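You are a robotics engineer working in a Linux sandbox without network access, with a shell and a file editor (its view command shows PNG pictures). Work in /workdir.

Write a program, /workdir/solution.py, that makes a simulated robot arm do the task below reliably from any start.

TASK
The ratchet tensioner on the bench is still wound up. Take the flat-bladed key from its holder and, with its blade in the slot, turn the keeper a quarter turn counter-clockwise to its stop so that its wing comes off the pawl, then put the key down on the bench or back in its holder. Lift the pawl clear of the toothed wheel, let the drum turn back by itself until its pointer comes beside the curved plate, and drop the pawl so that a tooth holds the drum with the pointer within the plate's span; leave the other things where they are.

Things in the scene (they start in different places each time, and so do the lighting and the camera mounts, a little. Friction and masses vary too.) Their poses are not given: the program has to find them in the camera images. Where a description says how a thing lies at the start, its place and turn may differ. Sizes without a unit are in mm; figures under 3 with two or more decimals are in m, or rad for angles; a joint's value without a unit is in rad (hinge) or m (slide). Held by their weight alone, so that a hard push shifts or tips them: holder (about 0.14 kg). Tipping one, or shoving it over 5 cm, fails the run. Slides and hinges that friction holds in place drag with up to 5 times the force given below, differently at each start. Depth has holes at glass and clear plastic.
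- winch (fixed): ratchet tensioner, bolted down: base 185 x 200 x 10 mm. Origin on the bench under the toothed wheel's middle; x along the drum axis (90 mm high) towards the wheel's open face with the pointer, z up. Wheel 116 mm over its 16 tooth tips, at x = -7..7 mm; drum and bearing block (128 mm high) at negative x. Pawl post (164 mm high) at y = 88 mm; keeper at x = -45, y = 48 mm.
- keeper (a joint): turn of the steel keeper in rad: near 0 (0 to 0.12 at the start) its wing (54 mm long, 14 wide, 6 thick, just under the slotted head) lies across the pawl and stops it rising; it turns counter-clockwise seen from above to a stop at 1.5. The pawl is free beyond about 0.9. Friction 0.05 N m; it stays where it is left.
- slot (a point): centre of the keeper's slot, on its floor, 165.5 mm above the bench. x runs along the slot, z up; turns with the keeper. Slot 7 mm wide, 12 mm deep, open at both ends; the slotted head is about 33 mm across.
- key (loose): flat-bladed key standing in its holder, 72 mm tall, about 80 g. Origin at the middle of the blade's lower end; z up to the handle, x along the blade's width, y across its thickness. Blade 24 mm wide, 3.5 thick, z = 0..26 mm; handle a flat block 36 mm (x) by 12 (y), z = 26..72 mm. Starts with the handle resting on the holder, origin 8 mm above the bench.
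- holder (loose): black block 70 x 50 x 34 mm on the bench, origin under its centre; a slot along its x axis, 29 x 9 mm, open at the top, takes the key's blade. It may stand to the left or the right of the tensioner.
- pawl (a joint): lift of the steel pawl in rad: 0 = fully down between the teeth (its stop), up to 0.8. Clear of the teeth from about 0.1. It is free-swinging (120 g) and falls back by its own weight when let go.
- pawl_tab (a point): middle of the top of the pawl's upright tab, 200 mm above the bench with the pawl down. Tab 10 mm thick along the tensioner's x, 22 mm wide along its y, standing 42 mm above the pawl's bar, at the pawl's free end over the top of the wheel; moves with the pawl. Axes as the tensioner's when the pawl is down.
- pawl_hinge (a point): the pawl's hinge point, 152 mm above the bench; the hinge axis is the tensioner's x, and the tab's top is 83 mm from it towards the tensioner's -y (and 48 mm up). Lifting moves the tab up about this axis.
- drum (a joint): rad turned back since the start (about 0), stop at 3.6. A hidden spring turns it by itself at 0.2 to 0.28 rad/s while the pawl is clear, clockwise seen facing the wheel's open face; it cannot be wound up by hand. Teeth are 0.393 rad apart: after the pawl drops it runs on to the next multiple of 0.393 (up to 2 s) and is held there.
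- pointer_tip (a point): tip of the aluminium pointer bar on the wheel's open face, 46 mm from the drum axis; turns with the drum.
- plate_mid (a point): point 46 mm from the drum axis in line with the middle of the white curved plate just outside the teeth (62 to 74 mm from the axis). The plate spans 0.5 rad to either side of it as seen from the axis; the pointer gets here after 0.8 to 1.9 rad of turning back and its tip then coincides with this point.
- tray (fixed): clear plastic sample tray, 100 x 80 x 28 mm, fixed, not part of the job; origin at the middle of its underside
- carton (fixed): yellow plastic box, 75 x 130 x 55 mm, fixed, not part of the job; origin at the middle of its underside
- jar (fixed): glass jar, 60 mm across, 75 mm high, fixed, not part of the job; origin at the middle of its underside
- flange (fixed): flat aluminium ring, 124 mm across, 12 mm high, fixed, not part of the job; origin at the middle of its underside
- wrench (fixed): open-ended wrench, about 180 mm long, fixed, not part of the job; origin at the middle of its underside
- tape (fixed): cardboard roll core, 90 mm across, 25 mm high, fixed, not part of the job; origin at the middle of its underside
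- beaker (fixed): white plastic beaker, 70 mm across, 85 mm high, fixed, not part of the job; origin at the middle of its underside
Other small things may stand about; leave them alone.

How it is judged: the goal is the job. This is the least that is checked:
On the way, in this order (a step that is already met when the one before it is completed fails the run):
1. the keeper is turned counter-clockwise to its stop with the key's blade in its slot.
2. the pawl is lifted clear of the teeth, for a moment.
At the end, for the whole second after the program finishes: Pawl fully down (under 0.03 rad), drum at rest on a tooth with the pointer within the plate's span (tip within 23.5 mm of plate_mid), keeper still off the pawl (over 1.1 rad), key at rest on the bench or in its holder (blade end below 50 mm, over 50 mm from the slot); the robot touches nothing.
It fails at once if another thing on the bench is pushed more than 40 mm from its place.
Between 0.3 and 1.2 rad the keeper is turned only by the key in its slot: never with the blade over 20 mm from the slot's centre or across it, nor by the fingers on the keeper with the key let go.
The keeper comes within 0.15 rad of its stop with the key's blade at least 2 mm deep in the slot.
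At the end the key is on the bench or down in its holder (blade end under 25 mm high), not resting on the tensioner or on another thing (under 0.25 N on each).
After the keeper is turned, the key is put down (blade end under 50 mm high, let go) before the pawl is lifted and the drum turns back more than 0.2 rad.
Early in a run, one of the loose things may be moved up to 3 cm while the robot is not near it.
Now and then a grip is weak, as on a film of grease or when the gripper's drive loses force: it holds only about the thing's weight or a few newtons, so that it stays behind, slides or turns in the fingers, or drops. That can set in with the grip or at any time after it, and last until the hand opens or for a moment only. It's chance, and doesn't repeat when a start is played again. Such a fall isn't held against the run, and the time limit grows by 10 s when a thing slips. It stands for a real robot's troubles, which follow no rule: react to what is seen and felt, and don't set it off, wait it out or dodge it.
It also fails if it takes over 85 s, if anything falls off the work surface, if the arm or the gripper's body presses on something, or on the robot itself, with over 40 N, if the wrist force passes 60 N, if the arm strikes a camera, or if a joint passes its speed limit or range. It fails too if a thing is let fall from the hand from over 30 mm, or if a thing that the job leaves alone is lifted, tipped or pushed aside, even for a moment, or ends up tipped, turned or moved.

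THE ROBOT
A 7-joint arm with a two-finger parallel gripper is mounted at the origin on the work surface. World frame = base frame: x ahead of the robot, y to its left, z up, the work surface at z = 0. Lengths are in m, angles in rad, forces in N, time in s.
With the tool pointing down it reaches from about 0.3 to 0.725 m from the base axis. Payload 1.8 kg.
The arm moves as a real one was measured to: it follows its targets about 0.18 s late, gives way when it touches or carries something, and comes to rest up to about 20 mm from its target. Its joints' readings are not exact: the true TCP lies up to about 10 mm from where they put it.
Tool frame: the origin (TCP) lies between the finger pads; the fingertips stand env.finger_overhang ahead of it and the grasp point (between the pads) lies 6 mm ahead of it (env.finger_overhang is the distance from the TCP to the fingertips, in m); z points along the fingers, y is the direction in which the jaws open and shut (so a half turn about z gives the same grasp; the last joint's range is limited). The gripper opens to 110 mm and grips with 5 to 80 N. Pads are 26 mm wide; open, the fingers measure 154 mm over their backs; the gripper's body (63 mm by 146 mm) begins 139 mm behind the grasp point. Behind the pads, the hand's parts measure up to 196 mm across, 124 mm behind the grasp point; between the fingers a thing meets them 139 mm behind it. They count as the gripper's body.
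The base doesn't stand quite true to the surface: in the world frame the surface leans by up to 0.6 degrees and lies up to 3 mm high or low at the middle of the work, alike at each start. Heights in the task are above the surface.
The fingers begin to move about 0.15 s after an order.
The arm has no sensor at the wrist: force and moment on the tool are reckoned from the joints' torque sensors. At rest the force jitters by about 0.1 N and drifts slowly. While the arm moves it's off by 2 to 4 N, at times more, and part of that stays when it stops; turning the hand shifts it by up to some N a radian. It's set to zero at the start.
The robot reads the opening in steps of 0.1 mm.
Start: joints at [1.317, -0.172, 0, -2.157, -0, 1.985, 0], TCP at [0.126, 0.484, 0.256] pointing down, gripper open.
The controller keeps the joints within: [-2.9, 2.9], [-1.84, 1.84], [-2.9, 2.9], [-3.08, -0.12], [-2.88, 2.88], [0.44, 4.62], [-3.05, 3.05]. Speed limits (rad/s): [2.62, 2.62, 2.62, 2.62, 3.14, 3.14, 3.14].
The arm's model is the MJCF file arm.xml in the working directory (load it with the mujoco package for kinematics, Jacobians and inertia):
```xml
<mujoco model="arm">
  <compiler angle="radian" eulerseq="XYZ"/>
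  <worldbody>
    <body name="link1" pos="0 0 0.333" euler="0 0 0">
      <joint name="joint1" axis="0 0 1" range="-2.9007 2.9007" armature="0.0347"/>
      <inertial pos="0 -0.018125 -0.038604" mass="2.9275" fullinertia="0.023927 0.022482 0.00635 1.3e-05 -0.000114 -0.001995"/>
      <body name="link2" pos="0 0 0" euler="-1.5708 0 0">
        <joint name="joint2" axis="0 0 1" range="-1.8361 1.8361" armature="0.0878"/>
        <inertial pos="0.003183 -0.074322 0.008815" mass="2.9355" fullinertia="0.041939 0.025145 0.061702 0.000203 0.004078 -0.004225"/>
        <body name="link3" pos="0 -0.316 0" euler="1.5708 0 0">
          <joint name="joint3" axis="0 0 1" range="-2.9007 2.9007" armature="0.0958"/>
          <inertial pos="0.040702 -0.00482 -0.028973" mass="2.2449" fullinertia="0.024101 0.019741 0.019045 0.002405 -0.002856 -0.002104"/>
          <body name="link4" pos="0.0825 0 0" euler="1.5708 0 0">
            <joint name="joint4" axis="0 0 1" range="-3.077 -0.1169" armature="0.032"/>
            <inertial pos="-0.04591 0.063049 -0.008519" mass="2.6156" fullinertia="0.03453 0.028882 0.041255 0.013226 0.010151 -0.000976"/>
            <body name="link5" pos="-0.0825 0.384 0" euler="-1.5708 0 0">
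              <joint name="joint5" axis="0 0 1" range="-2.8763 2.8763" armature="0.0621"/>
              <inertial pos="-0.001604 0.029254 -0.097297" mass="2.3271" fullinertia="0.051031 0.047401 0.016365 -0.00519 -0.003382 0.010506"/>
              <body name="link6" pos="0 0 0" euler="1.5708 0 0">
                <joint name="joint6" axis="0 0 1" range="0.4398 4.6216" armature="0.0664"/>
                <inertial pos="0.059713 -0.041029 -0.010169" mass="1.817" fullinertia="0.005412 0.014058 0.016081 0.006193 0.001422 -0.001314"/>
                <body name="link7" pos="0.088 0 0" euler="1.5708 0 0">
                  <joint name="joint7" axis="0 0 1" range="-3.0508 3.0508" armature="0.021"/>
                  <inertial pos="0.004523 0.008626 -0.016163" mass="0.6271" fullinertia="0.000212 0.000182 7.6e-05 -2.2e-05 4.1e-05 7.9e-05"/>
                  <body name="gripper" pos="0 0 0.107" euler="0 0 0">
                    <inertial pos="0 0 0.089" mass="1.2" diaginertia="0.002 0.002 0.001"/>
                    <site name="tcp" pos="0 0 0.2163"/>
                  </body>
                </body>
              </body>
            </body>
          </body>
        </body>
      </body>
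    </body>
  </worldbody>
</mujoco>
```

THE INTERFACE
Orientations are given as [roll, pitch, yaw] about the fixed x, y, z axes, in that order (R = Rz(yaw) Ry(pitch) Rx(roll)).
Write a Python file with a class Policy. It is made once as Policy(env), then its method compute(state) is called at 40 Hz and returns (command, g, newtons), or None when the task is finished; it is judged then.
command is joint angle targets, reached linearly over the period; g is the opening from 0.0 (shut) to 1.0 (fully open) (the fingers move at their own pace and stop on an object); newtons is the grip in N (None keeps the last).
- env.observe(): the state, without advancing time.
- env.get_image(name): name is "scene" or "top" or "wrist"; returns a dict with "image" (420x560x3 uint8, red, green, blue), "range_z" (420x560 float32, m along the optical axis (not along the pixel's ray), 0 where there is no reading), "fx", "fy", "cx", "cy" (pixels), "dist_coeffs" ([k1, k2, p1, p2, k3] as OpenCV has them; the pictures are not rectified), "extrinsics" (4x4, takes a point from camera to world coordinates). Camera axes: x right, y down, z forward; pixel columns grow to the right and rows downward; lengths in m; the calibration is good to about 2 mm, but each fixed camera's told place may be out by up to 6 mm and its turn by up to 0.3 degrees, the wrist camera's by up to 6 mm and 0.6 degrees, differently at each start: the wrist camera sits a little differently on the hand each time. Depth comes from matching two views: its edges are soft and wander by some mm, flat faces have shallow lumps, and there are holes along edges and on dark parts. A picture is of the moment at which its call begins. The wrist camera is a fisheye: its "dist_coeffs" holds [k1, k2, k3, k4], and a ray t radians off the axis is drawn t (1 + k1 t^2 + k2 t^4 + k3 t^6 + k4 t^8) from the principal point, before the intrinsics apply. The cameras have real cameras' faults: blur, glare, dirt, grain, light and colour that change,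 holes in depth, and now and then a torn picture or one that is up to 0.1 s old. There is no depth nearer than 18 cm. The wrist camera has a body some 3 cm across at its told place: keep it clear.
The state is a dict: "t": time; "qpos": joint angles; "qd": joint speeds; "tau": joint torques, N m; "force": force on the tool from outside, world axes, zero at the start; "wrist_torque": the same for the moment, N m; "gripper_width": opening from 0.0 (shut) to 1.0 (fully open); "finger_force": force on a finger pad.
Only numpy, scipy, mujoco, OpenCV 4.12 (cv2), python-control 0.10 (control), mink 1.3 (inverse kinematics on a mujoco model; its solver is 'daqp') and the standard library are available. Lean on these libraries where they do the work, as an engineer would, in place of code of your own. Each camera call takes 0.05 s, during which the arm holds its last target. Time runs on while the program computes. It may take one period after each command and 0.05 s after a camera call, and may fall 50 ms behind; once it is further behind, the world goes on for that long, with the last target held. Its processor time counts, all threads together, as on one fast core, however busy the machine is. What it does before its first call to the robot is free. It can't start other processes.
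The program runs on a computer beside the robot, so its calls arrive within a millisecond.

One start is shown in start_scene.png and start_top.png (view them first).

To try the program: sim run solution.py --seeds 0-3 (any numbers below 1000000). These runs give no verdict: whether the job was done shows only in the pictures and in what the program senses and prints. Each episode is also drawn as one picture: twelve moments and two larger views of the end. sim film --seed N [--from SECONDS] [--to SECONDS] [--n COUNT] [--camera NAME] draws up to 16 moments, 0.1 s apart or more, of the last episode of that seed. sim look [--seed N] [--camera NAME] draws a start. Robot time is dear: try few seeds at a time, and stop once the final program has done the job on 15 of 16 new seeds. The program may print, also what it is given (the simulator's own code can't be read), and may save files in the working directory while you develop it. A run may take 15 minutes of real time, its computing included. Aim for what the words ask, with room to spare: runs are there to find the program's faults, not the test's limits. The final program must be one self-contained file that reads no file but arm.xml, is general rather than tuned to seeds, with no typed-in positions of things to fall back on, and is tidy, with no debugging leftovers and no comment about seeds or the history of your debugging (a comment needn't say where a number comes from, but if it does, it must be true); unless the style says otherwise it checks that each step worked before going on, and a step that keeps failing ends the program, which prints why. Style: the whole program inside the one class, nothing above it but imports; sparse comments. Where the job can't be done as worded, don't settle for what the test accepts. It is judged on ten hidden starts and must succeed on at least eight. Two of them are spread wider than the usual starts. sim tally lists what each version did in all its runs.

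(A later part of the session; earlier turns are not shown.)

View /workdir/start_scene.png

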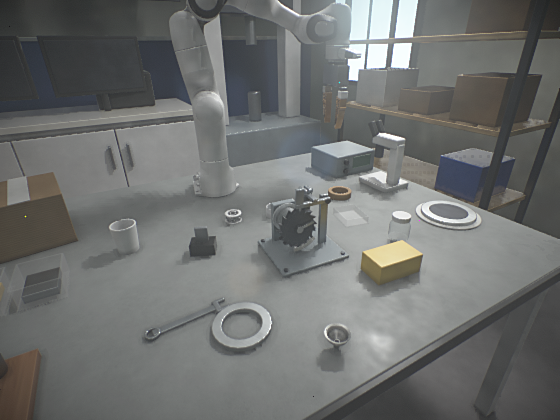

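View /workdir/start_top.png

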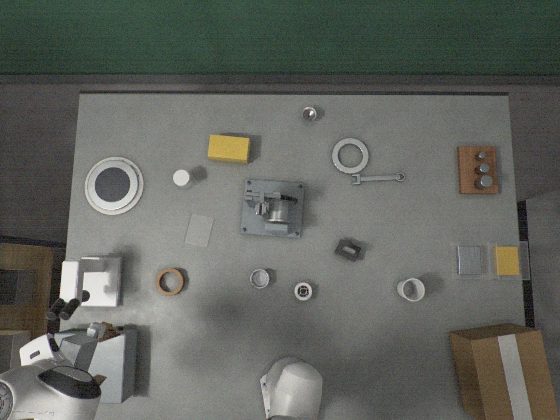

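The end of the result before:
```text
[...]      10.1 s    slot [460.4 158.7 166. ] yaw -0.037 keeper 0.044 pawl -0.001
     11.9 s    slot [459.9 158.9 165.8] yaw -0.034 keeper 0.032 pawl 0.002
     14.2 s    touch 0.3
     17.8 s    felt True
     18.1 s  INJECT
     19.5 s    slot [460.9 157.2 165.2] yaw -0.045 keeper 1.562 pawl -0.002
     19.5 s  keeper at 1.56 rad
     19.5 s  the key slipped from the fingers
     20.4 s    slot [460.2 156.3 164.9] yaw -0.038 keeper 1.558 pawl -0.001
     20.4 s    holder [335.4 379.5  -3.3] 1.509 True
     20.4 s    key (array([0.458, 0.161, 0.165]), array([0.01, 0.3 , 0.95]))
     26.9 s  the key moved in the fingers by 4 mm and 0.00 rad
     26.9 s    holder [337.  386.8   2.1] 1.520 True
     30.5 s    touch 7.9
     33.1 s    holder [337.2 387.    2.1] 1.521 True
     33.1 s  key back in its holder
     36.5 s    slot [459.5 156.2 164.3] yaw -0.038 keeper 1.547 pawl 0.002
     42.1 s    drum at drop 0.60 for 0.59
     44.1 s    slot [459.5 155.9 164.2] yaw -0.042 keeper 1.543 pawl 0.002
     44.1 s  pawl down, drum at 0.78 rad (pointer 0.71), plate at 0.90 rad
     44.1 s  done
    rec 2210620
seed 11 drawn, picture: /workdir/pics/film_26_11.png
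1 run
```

```bash
cd /workdir && wc -l solution.py && cat -n solution.py | sed -n 1,520p
```

```bash
cd /workdir && cat -n solution.py | sed -n 520,1100p
```

```bash
cd /workdir && sim tally; ls; ls dev; cat dev/inj.sh; cat dev/verb.py; cat dev/mk.py
```

```text
1198 solution.py
     1	from collections import deque
     2	from itertools import product
     3	from types import SimpleNamespace
     4	
     5	import cv2
     6	import mink
     7	import mujoco
     8	import numpy as np
     9	from scipy import ndimage
    10	from scipy.optimize import least_squares
    11	from scipy.spatial.transform import Rotation
    12	
    13	
    14	class Policy:
    15	    """Turns the keeper with the key, puts the key away and lets the drum run back to the plate."""
    16	
    17	    class Failed(Exception):
    18	        """The job cannot go on."""
    19	
    20	    class Mishap(Exception):
    21	        """A step went wrong and may be tried again."""
    22	
    23	    # Parts: (x0, x1, y0, y1, z0, z1) in mm, the axis a round part lies along, the frame that carries it.
    24	    KEEPER = [
    25	        ((-45, 9, 41, 55, 159.5, 165.5), None, 'keeper'),
    26	        ((-61, -29, 32, 64, 159.5, 165.5), 2, 'keeper'),
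    27	        ((-60.5, -29.5, 51.5, 57.5, 165.5, 177.5), None, 'keeper'),
    28	        ((-60.5, -29.5, 38.5, 44.5, 165.5, 177.5), None, 'keeper'),
    29	        ((-56.5, -33.5, 57.5, 63, 165.5, 177.5), None, 'keeper'),
    30	        ((-56.5, -33.5, 33, 38.5, 165.5, 177.5), None, 'keeper'),
    31	    ]
    32	    WINCH = KEEPER + [
    33	        ((-110, 75, -78, 122, 0, 10), None, 'base'),
    34	        ((-7, 7, -54, 54, 36, 144), 0, 'base'),
    35	        ((7, 18, -10, 10, 80, 100), 0, 'base'),
    36	        ((-66, -7, -30, 30, 60, 120), 0, 'base'),
    37	        ((-72, -66, -42, 42, 48, 132), 0, 'base'),
    38	        ((-100, -80, -34, 34, 10, 128), None, 'base'),
    39	        ((-22, -10, 77, 99, 10, 164), None, 'base'),
    40	        ((-59, -31, 34, 62, 10, 158), 2, 'base'),
    41	        ((-10, 9, 81, 95, 145, 159), 0, 'base'),
    42	        ((-5, 5, -6, 98, 146, 158), None, 'pawl'),
    43	        ((-5, 5, -6, 16, 158, 200), None, 'pawl'),
    44	    ]
    45	    KEY = [((-18, 18, -6, 6, 26, 72), None, 'key'), ((-12, 12, -1.75, 1.75, 0, 26), None, 'key')]
    46	    HOLDER = [((-35, 35, -25, 25, 0, 34), None, 'holder')]
    47	    BENCH = [((-900, 900, -900, 900, -50, 0), None, 'bench')]
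    48	    HAND = [
    49	        ((-13, 13, 0, 22, -30, 25), None, 'left'), ((-16, 16, 0, 43, -118, -30), None, 'left'),
    50	        ((-13, 13, -22, 0, -30, 25), None, 'right'), ((-16, 16, -43, 0, -118, -30), None, 'right'),
    51	        ((-36, 36, -102, 102, -216, -114), None, 'hand'), ((40, 90, -10, 40, -220, -170), None, 'hand'),
    52	        ((-70, 70, -70, 70, -420, -216), 2, 'hand'),
    53	    ]
    54	    SLOT = np.array([-0.045, 0.048, 0.1655])
    55	    HINGE = np.array([0.0, 0.088, 0.152])
    56	    TAB = np.array([0.0, 0.005, 0.2])
    57	    KEY_SEAT = 0.008
    58	    KEY_BITE = 0.036
    59	    KEEPER_STOP = 1.5
    60	    TOOTH = np.pi / 8
    61	    DRUM_SPEED = 0.24
    62	
    63	    DT = 0.025
    64	    CELL = 0.004
    65	    STROKE = 0.11
    66	    CRUISE = 0.3
    67	    DOWN = np.diag([1.0, -1.0, -1.0, 1.0])
    68	    HALF_TURN = np.diag([-1.0, -1.0, 1.0, 1.0])
    69	
    70	    # The arm's own impedance (joints, then flange), friction and sag, fitted to its measured response.
    71	    JOINT_K = np.diag([40.0, 30, 50, 25, 35, 25, 10])
    72	    JOINT_D = np.diag([4.0, 6, 5, 5, 3, 2, 1])
    73	    FLANGE_K = np.diag([400.0, 400, 400, 15, 15, 15])
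    74	    FLANGE_D = np.diag([37.0, 37, 37, 2, 2, 2])
    75	    FRICTION = np.array([0.68, 1.05, 0.62, 0.8, 0.82, 0.65, 0.48])
    76	    LOAD = 3.3
    77	    JOINT_SPEED = np.array([1.5, 1.0, 1.0, 1.05, 1.5, 1.6, 1.85])
    78	    FOLLOW = 0.43
    79	
    80	    def __init__(self, env):
    81	        self.env = env
    82	        self.tip = env.finger_overhang
    83	        self.model = mujoco.MjModel.from_xml_path('arm.xml')
    84	        self.data = mujoco.MjData(self.model)
    85	        self.ik = mink.Configuration(self.model)
    86	        self.tool_task = mink.FrameTask('tcp', 'site', position_cost=1.0, orientation_cost=0.5)
    87	        self.elbow_task = mink.PostureTask(self.model, cost=[0, 0, 0.02, 0, 0, 0, 0])
    88	        self.elbow_task.set_target(np.zeros(7))
    89	        self.limits = [mink.ConfigurationLimit(self.model, min_distance_from_limits=0.08)]
    90	        origin = self.winch_frames(np.eye(4), 0, 0) | {'holder': np.eye(4), 'key': self.frame((0, 0, self.KEY_SEAT))}
    91	        self.winch_reliefs = self.reliefs(self.WINCH, origin, 0.168, np.arange(0, 6.28, 0.15))
    92	        self.holder_reliefs = self.reliefs(self.HOLDER + self.KEY, origin, 0.06, np.arange(0, 3.14, 0.175))
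    93	        self.winch_skin = self.skin(self.WINCH[len(self.KEEPER):], 0.008)
    94	        self.key_skin = self.skin(self.KEY, 0.004)
    95	        self.rays = {}
    96	        self.mount = np.eye(4)
    97	        self.bias = np.zeros(7)
    98	        self.soft = False
    99	        self.opening, self.newtons = self.STROKE, 40.0
   100	        self.held = self.key_place = None
   101	        self.keeper, self.pawl, self.drum = 0.06, 0.0, 0.0
   102	        self.steps = self.job()
   103	
   104	    def compute(self, state):
   105	        self.state = state
   106	        if self.held is not None and not self.empty():
   107	            self.key_place = self.tcp()[:3, 3]
   108	        try:
   109	            next(self.steps)
   110	        except StopIteration:
   111	            return None
   112	        except (self.Failed, self.Mishap) as why:
   113	            self.say(f'stopping: {why}')
   114	            return None
   115	        return self.servo(), self.opening / self.STROKE, self.newtons
   116	
   117	    def say(self, text):
   118	        print(f'{self.state["t"]:5.1f} s  {text}')
   119	
   120	    # ---- the job
   121	
   122	    def job(self):
   123	        self.anchor()
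   124	        self.survey()
   125	        yield from self.persist(self.take_key, 4, 'the key could not be taken from its holder')
   126	        yield from self.persist(self.turn_keeper, 8, 'the keeper could not be turned to its stop')
   127	        yield from self.persist(self.put_key_away, 5, 'the key could not be put down')
   128	        self.read_plate()
   129	        yield from self.persist(self.run_drum_back, 5, 'the drum could not be brought to the plate')
   130	        self.say('done')
   131	
   132	    def persist(self, step, tries, complaint):
   133	        for _ in range(tries):
   134	            try:
   135	                if (yield from step()):
   136	                    return
   137	            except self.Mishap as what:
   138	                self.soft = False
   139	                self.say(what)
   140	        raise self.Failed(complaint)
   141	
   142	    def take_key(self):
   143	        if self.held is None:
   144	            self.opening = 0.05
   145	            self.holder = self.holder_guesses[0]
   146	            yield from self.travel(self.facing(self.holder) @ self.frame((-0.045, 0, 0.15)) @ self.DOWN)
   147	            key = self.see_key_in_holder(search=True)
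   148	            if key is None:
   149	                self.holder_guesses.rotate(-1)
   150	                raise self.Mishap('no key in a holder here')
   151	            self.key_place = key[:3, 3]
   152	            yield from self.grasp_upright(self.facing(key), 0.05)
   153	        return True
   154	
   155	    def turn_keeper(self):
   156	        if self.held is None:
   157	            yield from self.pick_up(*(yield from self.find_key()), upright=True)
   158	        if self.lean() > 0.9:
   159	            yield from self.lay_key()
   160	            return False
   161	        firm = yield from self.insert_key()
   162	        if not firm or self.weak() or self.lean() > 0.2:
   163	            yield from self.let_go(0.07, 0.7)
   164	            raise self.Mishap('leaving the key in the slot to take it anew')
   165	        felt_stop = yield from self.twist_key()
   166	        yield from self.move(self.raised(self.goal(), 0.048), speed=0.07)
   167	        self.soft = False
   168	        yield from self.move(self.goal() @ self.frame((-0.025, 0, -0.01)))
   169	        yield from self.settle()
   170	        self.see_winch(self.shoot('wrist', 2))
   171	        if self.keeper < self.KEEPER_STOP - (0.1 if felt_stop else 0.05):
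   172	            self.check_key()
   173	            raise self.Mishap(f'the keeper is only at {self.keeper:.2f} rad')
   174	        self.say(f'keeper at {self.keeper:.2f} rad')
   175	        return True
   176	
   177	    def put_key_away(self):
   178	        if self.held is None:
   179	            key, view = yield from self.find_key()
   180	            if self.in_holder(key) or self.on_bench(key, view):
   181	                self.say('key at rest in its holder' if self.in_holder(key) else 'key at rest on the bench')
   182	                return True
   183	            yield from self.pick_up(key, view, upright=False)
   184	        self.check_key()
   185	        if self.lean() > 0.65:
   186	            yield from self.lay_key()
   187	            return False
   188	        yield from self.seat_key()
   189	        yield from self.let_go(0.05)
   190	        yield from self.move(self.raised(self.goal(), 0.02) @ self.frame((-0.04, 0, 0)))
   191	        yield from self.settle()
   192	        if self.see_key_in_holder() is None:
   193	            raise self.Mishap('the key is not seen in its holder')
   194	        self.say('key back in its holder')
   195	        return True
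   196	
   197	    def run_drum_back(self):
   198	        over_tab = lambda height: (self.winch @ self.frame(self.TAB + [0, 0, self.tip + height], (0, 0, np.pi / 2))
   199	                                   @ self.DOWN)
   200	        self.opening = 0.045
   201	        yield from self.travel(over_tab(0.02))
   202	        self.see_winch(self.shoot('wrist', 2))
   203	        if self.keeper < 1.1:
   204	            raise self.Failed('the keeper is back over the pawl')
   205	        if self.drum < self.drop_angle:
   206	            yield from self.approach(over_tab(-0.028))
   207	            yield from self.hold_pawl_clear()
   208	            yield from self.release(0.045, 0.1)
   209	            self.soft = False
   210	            yield from self.await_drum()
   211	            yield from self.move(over_tab(0.03))
   212	            yield from self.settle()
   213	            self.see_winch(self.shoot('wrist', 2))
   214	        pointer = self.pointer_turn()
   215	        if 0.3 < abs(pointer - self.drum) < 0.5:
   216	            self.drum += np.sign(pointer - self.drum) * self.TOOTH
   217	        if self.drum < self.drop_angle:
   218	            raise self.Mishap(f'the pawl came down early, the drum is at {self.drum:.2f} rad')
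   219	        if self.pawl > 0.03:
   220	            raise self.Mishap(f'the pawl is still {self.pawl:.2f} rad up')
   221	        if abs(self.drum - self.plate) > 0.5:
   222	            raise self.Failed(f'the drum ran past the plate, to {self.drum:.2f} rad')
   223	        self.say(f'pawl down, drum at {self.drum:.2f} rad (pointer {pointer:.2f}), plate at {self.plate:.2f} rad')
   224	        return True
   225	
   226	    # ---- handling the key
   227	
   228	    def lean(self):
   229	        """Angle between the key and the fingers."""
   230	        return np.arccos(np.clip(-self.held[2, 2], -1, 1))
   231	
   232	    def check_key(self):
   233	        if self.empty():
   234	            self.held = None
   235	            raise self.Mishap('the key slipped from the fingers')
   236	
   237	    def key_at(self, T, offset):
   238	        return T @ self.frame(offset) @ np.linalg.inv(self.held)
   239	
   240	    def key_in(self, T):
   241	        return np.linalg.inv(T) @ self.tcp() @ self.held
   242	
   243	    def grasp_upright(self, key, opening):
   244	        hand = key @ self.frame((0, 0, self.KEY_BITE + self.tip)) @ self.DOWN
   245	        self.opening = opening
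   246	        yield from self.move(self.raised(hand, 0.048))
   247	        yield from self.grasp(key, hand, 50)
   248	
   249	    def grasp(self, key, hand, newtons):
   250	        yield from self.approach(hand)
   251	        if not (yield from self.grip(newtons)):
   252	            yield from self.let_go(0.06)
   253	            raise self.Mishap('no firm grip on the key')
   254	        self.held = np.linalg.inv(hand) @ key
   255	
   256	    def pick_up(self, key, view, upright):
   257	        if self.in_slot(key):
   258	            along = (np.linalg.inv(self.slot()) @ key)[0, 3]
   259	            yield from self.grasp_upright(self.slot() @ self.frame((along, 0, 0)), 0.07)
   260	        elif self.in_holder(key):
   261	            along = (np.linalg.inv(self.holder) @ key)[0, 3]
   262	            yield from self.grasp_upright(self.facing(self.holder @ self.frame((along, 0, self.KEY_SEAT))), 0.06)
   263	        else:
   264	            held, opening = self.plan_grasp(key, view, upright)
   265	            self.opening = 0.07
   266	            yield from self.travel(key @ np.linalg.inv(held) @ self.frame((0, 0, -0.045)))
   267	            self.opening = opening
   268	            key = self.refit_key(self.shoot('wrist', 2), key)
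   269	            yield from self.grasp(key, key @ np.linalg.inv(held), 70)
   270	            yield from self.move(self.goal() @ self.frame((0, 0, -0.03)), speed=0.06, stop=self.jammed())
   271	
   272	    def carry(self, T):
   273	        """Lift the key clear, take it to T and look at it there."""
   274	        start = self.goal()
   275	        if start[2, 3] < self.CRUISE - 0.03:
   276	            if (yield from self.move(self.raised(start, 0.045), speed=0.07, stop=self.jammed(15))):
   277	                yield from self.move(start, speed=0.05, stop=self.jammed(25))
   278	                yield from self.let_go(self.width() + 0.02)
   279	                raise self.Mishap('the key is caught')
   280	        self.check_key()
   281	        yield from self.travel(T)
   282	        return self.look_with_key()
   283	
   284	    def look_with_key(self):
   285	        self.check_key()
   286	        view = self.shoot('wrist', 2)
   287	        self.see_key_in_hand(view)
   288	        return view
   289	
   290	    def lower_key(self, seat, lowest):
   291	        """Lower the key along the seat's z; gives the height at which it met something, or None."""
   292	        rest, bias = self.state['force'][2], self.bias
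   293	        met = lambda: self.state['force'][2] - rest > 6 or self.lag()[2] < -0.003 or self.empty()
   294	        drop = self.key_in(seat)[2, 3] - lowest
   295	        touched = yield from self.creep(self.frame(-drop * seat[:3, 2]) @ self.goal(), drop / 0.02, met)
   296	        self.bias = bias
   297	        self.check_key()
   298	        return self.key_in(seat)[2, 3] if touched else None
   299	
   300	    def insert_key(self):
   301	        """Put the blade on the slot's floor; tells whether the grip held against it."""
   302	        if self.in_slot(self.tcp() @ self.held) and abs(self.key_in(self.slot())[0, 3]) < 0.005:
   303	            return True
   304	
   305	        def camera_over_wing(held):
   306	            hand = np.linalg.inv(held)
   307	            return 0.3 * hand[0, 0] - hand[1, 2]
   308	        self.held = max((self.held, self.held @ self.HALF_TURN), key=camera_over_wing)
   309	        view = yield from self.carry(self.key_at(self.slot(), (-0.03, 0, 0.07)))
   310	        self.see_winch(view)
   311	        for aside in (0, 0.002, -0.002, 0.0035, -0.0035):
   312	            yield from self.move(self.key_at(self.slot(), (-0.025, 0, 0.024)))
   313	            yield from self.settle()
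   314	            self.see_winch(self.look_with_key())
   315	            yield from self.move(self.key_at(self.slot(), (0, aside, 0.018)))
   316	            yield from self.settle()
   317	            height = yield from self.lower_key(self.slot(), -0.005)
   318	            if height is None or height < 0.006:
   319	                return height is not None
   320	            self.say('the blade missed the slot')
   321	            yield from self.move(self.raised(self.goal(), 0.01))
   322	        raise self.Mishap('the blade does not go into the slot')
   323	
   324	    def twist_key(self):
   325	        """Turn the keeper and slacken the blade again; tells whether the stop was felt."""
   326	        slot, start, width = self.slot(), self.raised(self.goal(), 0.002), self.width()
   327	        turned = lambda angle: slot @ self.frame(turn=(0, 0, angle)) @ np.linalg.inv(slot) @ start
   328	        prised = lambda: self.width() > width + 0.005 or self.empty()
   329	        turn, felt = self.KEEPER_STOP - self.keeper, False
   330	        yield from self.move(start)
   331	        self.soft = True
   332	        if not (yield from self.move(turned(turn), spin=0.8, stop=prised)):
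   333	            drag = self.state['wrist_torque'][2]
   334	            stopped = lambda: drag - self.state['wrist_torque'][2] > 0.55 or self.lag()[5] > 0.035
   335	            felt = (yield from self.creep(turned(turn + 0.42), 1.2, lambda: stopped() or prised())) and not prised()
   336	        slack = 0.2 + max(self.width() - width, 0) / 0.026
   337	        angle = self.heading(np.linalg.inv(slot) @ self.tcp() @ np.linalg.inv(start) @ slot)
   338	        angle = turn if felt and angle > turn + 0.1 else np.clip(angle - slack, 0, turn)
   339	        self.keeper += angle
   340	        failed = prised() and not self.empty()
   341	        yield from self.move(turned(angle))
   342	        if failed:
   343	            yield from self.let_go(0.07, 0.7)
   344	            raise self.Mishap('the key turned in the fingers')
   345	        return felt
   346	
   347	    def seat_key(self):
   348	        if self.held[0, 0] < 0:
   349	            self.held = self.held @ self.HALF_TURN
   350	        seat = self.facing(self.holder)
   351	        view = yield from self.carry(self.key_at(seat, (-0.042, 0, 0.075)))
   352	        for along, aside in ((0, 0), (0.003, 0), (-0.003, 0), (0, 0.003), (0, -0.003)):
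   353	            self.see_holder(view, seat)
   354	            seat = self.holder
   355	            yield from self.move(self.key_at(seat, (along, aside, 0.043)))
   356	            yield from self.settle()
   357	            height = yield from self.lower_key(seat, self.KEY_SEAT - 0.006)
   358	            if height is None or height < 0.022:
   359	                return
   360	            self.say('the blade missed the holder')
   361	            yield from self.move(self.raised(self.goal(), 0.015), self.key_at(seat, (-0.042, 0, 0.065)))
   362	            yield from self.settle()
   363	            view = self.look_with_key()
   364	        raise self.Mishap('the blade does not go into the holder')
   365	
   366	    def lay_key(self):
   367	        """Lay the key on a free part of the bench, its handle pointing away from the tensioner."""
   368	        here = self.goal()
   369	        level = self.frame((*here[:2, 3], self.CRUISE), (0, 0, self.heading(here))) @ self.DOWN
   370	        view = yield from self.carry(level)
   371	        spot = self.free_spot(view)
   372	        bearing = np.arctan2(spot[1, 3], spot[0, 3])
   373	        outward = bearing + np.sign(np.cross(self.winch[:3, 3], spot[:3, 3])[2]) * np.pi / 2
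   374	        lying = [spot @ self.frame((0, 0, height), (0, 0, outward)) @ self.frame(turn=(0, np.pi / 2, 0))
   375	                 @ self.frame(turn=(0, 0, roll), pos=(0, 0, -0.04))
   376	                 for roll, height in zip(np.arange(4) * np.pi / 2, (0.018, 0.006) * 2)]
   377	        key = min(lying, key=lambda T: self.key_at(T, (0, 0, 0))[2, 2])
   378	        yield from self.travel(self.raised(self.key_at(key, (0, 0, 0)), 0.03))
   379	        self.check_key()
   380	        yield from self.move(self.raised(self.key_at(key, (0, 0, 0)), 0.012))
   381	        yield from self.settle()
   382	        yield from self.lower_key(self.frame(key[:3, 3]), -0.005)
   383	        yield from self.let_go(self.width() + 0.025)
   384	
   385	    def let_go(self, opening, seconds=0.2):
   386	        self.held, self.soft = None, False
   387	        yield from self.release(opening, seconds)
   388	        yield from self.move(self.goal() @ self.frame((0, 0, -0.055)), speed=0.1)
   389	
   390	    def find_key(self):
   391	        """Look for the key around the place where it was last known."""
   392	        place, near_winch = self.key_place, np.hypot(*(self.key_place - self.winch[:3, 3])[:2]) < 0.2
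   393	        yaw = self.heading(self.slot()) if np.linalg.norm(place - self.slot()[:3, 3]) < 0.1 else self.ref[5]
   394	        self.opening = 0.09
   395	        bearing = np.arctan2(place[1], place[0])
   396	        for turn, ahead in ((0, -0.04), (np.pi, 0), (np.pi / 2, 0.12), (0, 0.15), (-np.pi / 2, 0.12), (np.pi, 0.15)):
   397	            twist = np.clip(self.wrap(yaw + turn - bearing), -2.5, 2.5)
   398	            height = self.CRUISE if near_winch or ahead >= 0 else 0.2
   399	            hand = self.frame((*place[:2], height), (0, 0, bearing + twist)) @ self.frame((ahead, 0, 0))
   400	            yield from self.travel(self.within_reach(hand @ self.DOWN))
   401	            view = self.shoot('wrist', 2)
   402	            key = self.spot_key(view)
   403	            if key is not None:
   404	                self.key_place = self.apply(key, np.array([0, 0, 0.045]))
   405	                return key, view
   406	        raise self.Failed('the key is nowhere to be seen')
   407	
   408	    def in_slot(self, key):
   409	        T = np.linalg.inv(self.slot()) @ key
   410	        return T[2, 2] > 0.9 and abs(T[0, 0]) > 0.9 and np.all(np.abs(T[:3, 3]) < [0.012, 0.012, 0.007])
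   411	
   412	    def in_holder(self, key):
   413	        T = np.linalg.inv(self.holder) @ key
   414	        return T[2, 2] > 0.95 and np.all(np.abs(T[:3, 3]) < [0.012, 0.012, 0.018])
   415	
   416	    def on_bench(self, key, view):
   417	        skin = self.apply(key, self.key_skin)
   418	        bench = self.bench(view, key[:3, 3], 0.15)
   419	        edge_up, face_up, end_up = np.abs(bench[:3, 2] @ key[:3, :3])
   420	        lying = face_up > np.cos(0.08) or edge_up > np.cos(0.3) and end_up < 0.08
   421	        return (lying and self.height_over(bench, skin).min() < 0.003
   422	                and self.distance(self.WINCH + self.HOLDER, self.frames(), skin).min() > 0.002)
   423	
   424	    def plan_grasp(self, key, view, upright):
   425	        """The key's pose in the hand and the opening for the best grasp that is clear and within reach."""
   426	        bench = self.bench(view, key[:3, 3], 0.15)
   427	        things = self.loose_points(view, bench)
   428	        things = things[self.distance(self.KEY, {'key': key}, things) > 0.008]
   429	        floor = self.apply(bench, np.mgrid[-0.06:0.06:0.003, -0.06:0.06:0.003, 0:1].reshape(3, -1).T)
   430	        holder = self.apply(self.holder, self.skin(self.HOLDER, 0.006))
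   431	        obstacles = np.r_[things[::len(things) // 3000 + 1], self.clutter, floor, holder,
   432	                          self.apply(self.winch, self.winch_skin)]
   433	        pad = np.mgrid[-0.012:0.0121:0.002, 0:1, -0.02:self.tip:0.002].reshape(3, -1).T
   434	        options = []
   435	        for quarter, lean in product(range(4), np.radians(np.arange(-150, 151, 15))):
   436	            axis = key @ self.frame((0, 0, 0.046), (0, 0, quarter * np.pi / 2)) @ self.frame(turn=(0, lean, 0)) @ self.DOWN
   437	            tilt = np.arccos(np.clip(-axis[2, 2], -1, 1))
   438	            if tilt < 0.88:
   439	                cost = tilt + 2 * (upright and abs(lean) > 0.8) + 0.15 * axis[:3, 0] @ key[:3, 2]
   440	                options.append((cost, axis, 0.052 if quarter % 2 else 0.03))
   441	        for (_, axis, opening), bite in product(sorted(options, key=lambda option: option[0]), np.r_[0.008:-0.0101:-0.001]):
   442	            hand = axis @ self.frame((0, 0, bite - self.tip))
   443	            if (self.distance(self.KEY[:1], {'key': key}, self.apply(hand, pad)) < 0).sum() < 14:
   444	                continue
   445	            before = hand @ self.frame((0, 0, -0.045))
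   446	            route = [(hand, opening)] + [(self.raised(before, rise), 0.07) for rise in (0, 0.05, 0.1)]
   447	            if all(self.clearance(*stage, obstacles) > 0.0015 for stage in route) and self.reachable(hand):
   448	                return np.linalg.inv(hand) @ key, opening
   449	        raise self.Failed('the key lies where the hand cannot take it')
   450	
   451	    def clearance(self, hand, opening, points):
   452	        frames = {'hand': hand, 'left': hand @ self.frame((0, opening / 2, 0)),
   453	                  'right': hand @ self.frame((0, -opening / 2, 0))}
   454	        return self.distance(self.HAND, frames, points).min()
   455	
   456	    # ---- the pawl and the drum
   457	
   458	    def hold_pawl_clear(self):
   459	        """Hold the pawl up until the drum is midway to the chosen tooth, or the tab is lost, and lower it."""
   460	        firm = yield from self.grip(30)
   461	        self.drum_time = self.state['t']
   462	        if not firm:
   463	            return
   464	        self.anchor()
   465	        self.soft = True
   466	        grasp = np.linalg.inv(self.frames()['pawl']) @ self.goal()
   467	        lifted = lambda angle: self.winch_frames(self.winch, 0, angle)['pawl'] @ grasp
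   468	        if (yield from self.move(lifted(0.21), speed=0.04, stop=self.jammed(15))):
   469	            return
   470	        self.drum_time = self.state['t'] - 0.25
   471	        if not (yield from self.watch_drum(lambda: self.empty() or self.drum > self.drop_angle - 0.11)):
   472	            return
   473	        if not self.empty():
   474	            yield from self.move(lifted(0.1), speed=0.04, stop=self.jammed(8))
   475	            self.track_drum()
   476	
   477	    def watch_drum(self, enough):
   478	        """Track the drum until enough() holds (True) or the drum stands still (False)."""
   479	        recent = deque(maxlen=6)
   480	        while True:
   481	            recent.append(self.track_drum())
   482	            if enough():
   483	                return True
   484	            if len(recent) == recent.maxlen and abs(recent[-1] - recent[0]) < 0.04:
   485	                return False
   486	            yield from self.wait(0.075)
   487	
   488	    def await_drum(self):
   489	        deadline = self.state['t'] + 4
   490	        still_turning = yield from self.watch_drum(lambda: self.state['t'] > deadline)
   491	        if still_turning or abs(self.wrap(self.drum, self.TOOTH)) > 0.08:
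   492	            raise self.Failed('the drum does not come to rest on a tooth')
   493	
   494	    # ---- poses
   495	
   496	    @staticmethod
   497	    def frame(pos=(0, 0, 0), turn=(0, 0, 0), about=(0, 0, 0)):
   498	        T = np.eye(4)
   499	        T[:3, :3] = cv2.Rodrigues(np.array(turn, float))[0]
   500	        T[:3, 3] = np.add(pos, about) - T[:3, :3] @ about
   501	        return T
   502	
   503	    @staticmethod
   504	    def apply(T, points):
   505	        return points @ T[:3, :3].T + T[:3, 3]
   506	
   507	    @staticmethod
   508	    def heading(T):
   509	        return np.arctan2(T[1, 0], T[0, 0])
   510	
   511	    @staticmethod
   512	    def wrap(angle, period=2 * np.pi):
   513	        return (angle + period / 2) % period - period / 2
   514	
   515	    @staticmethod
   516	    def height_over(T, points):
   517	        return (points - T[:3, 3]) @ T[:3, 2]
   518	
   519	    def raised(self, T, height):
   520	        return self.frame((0, 0, height)) @ T
```

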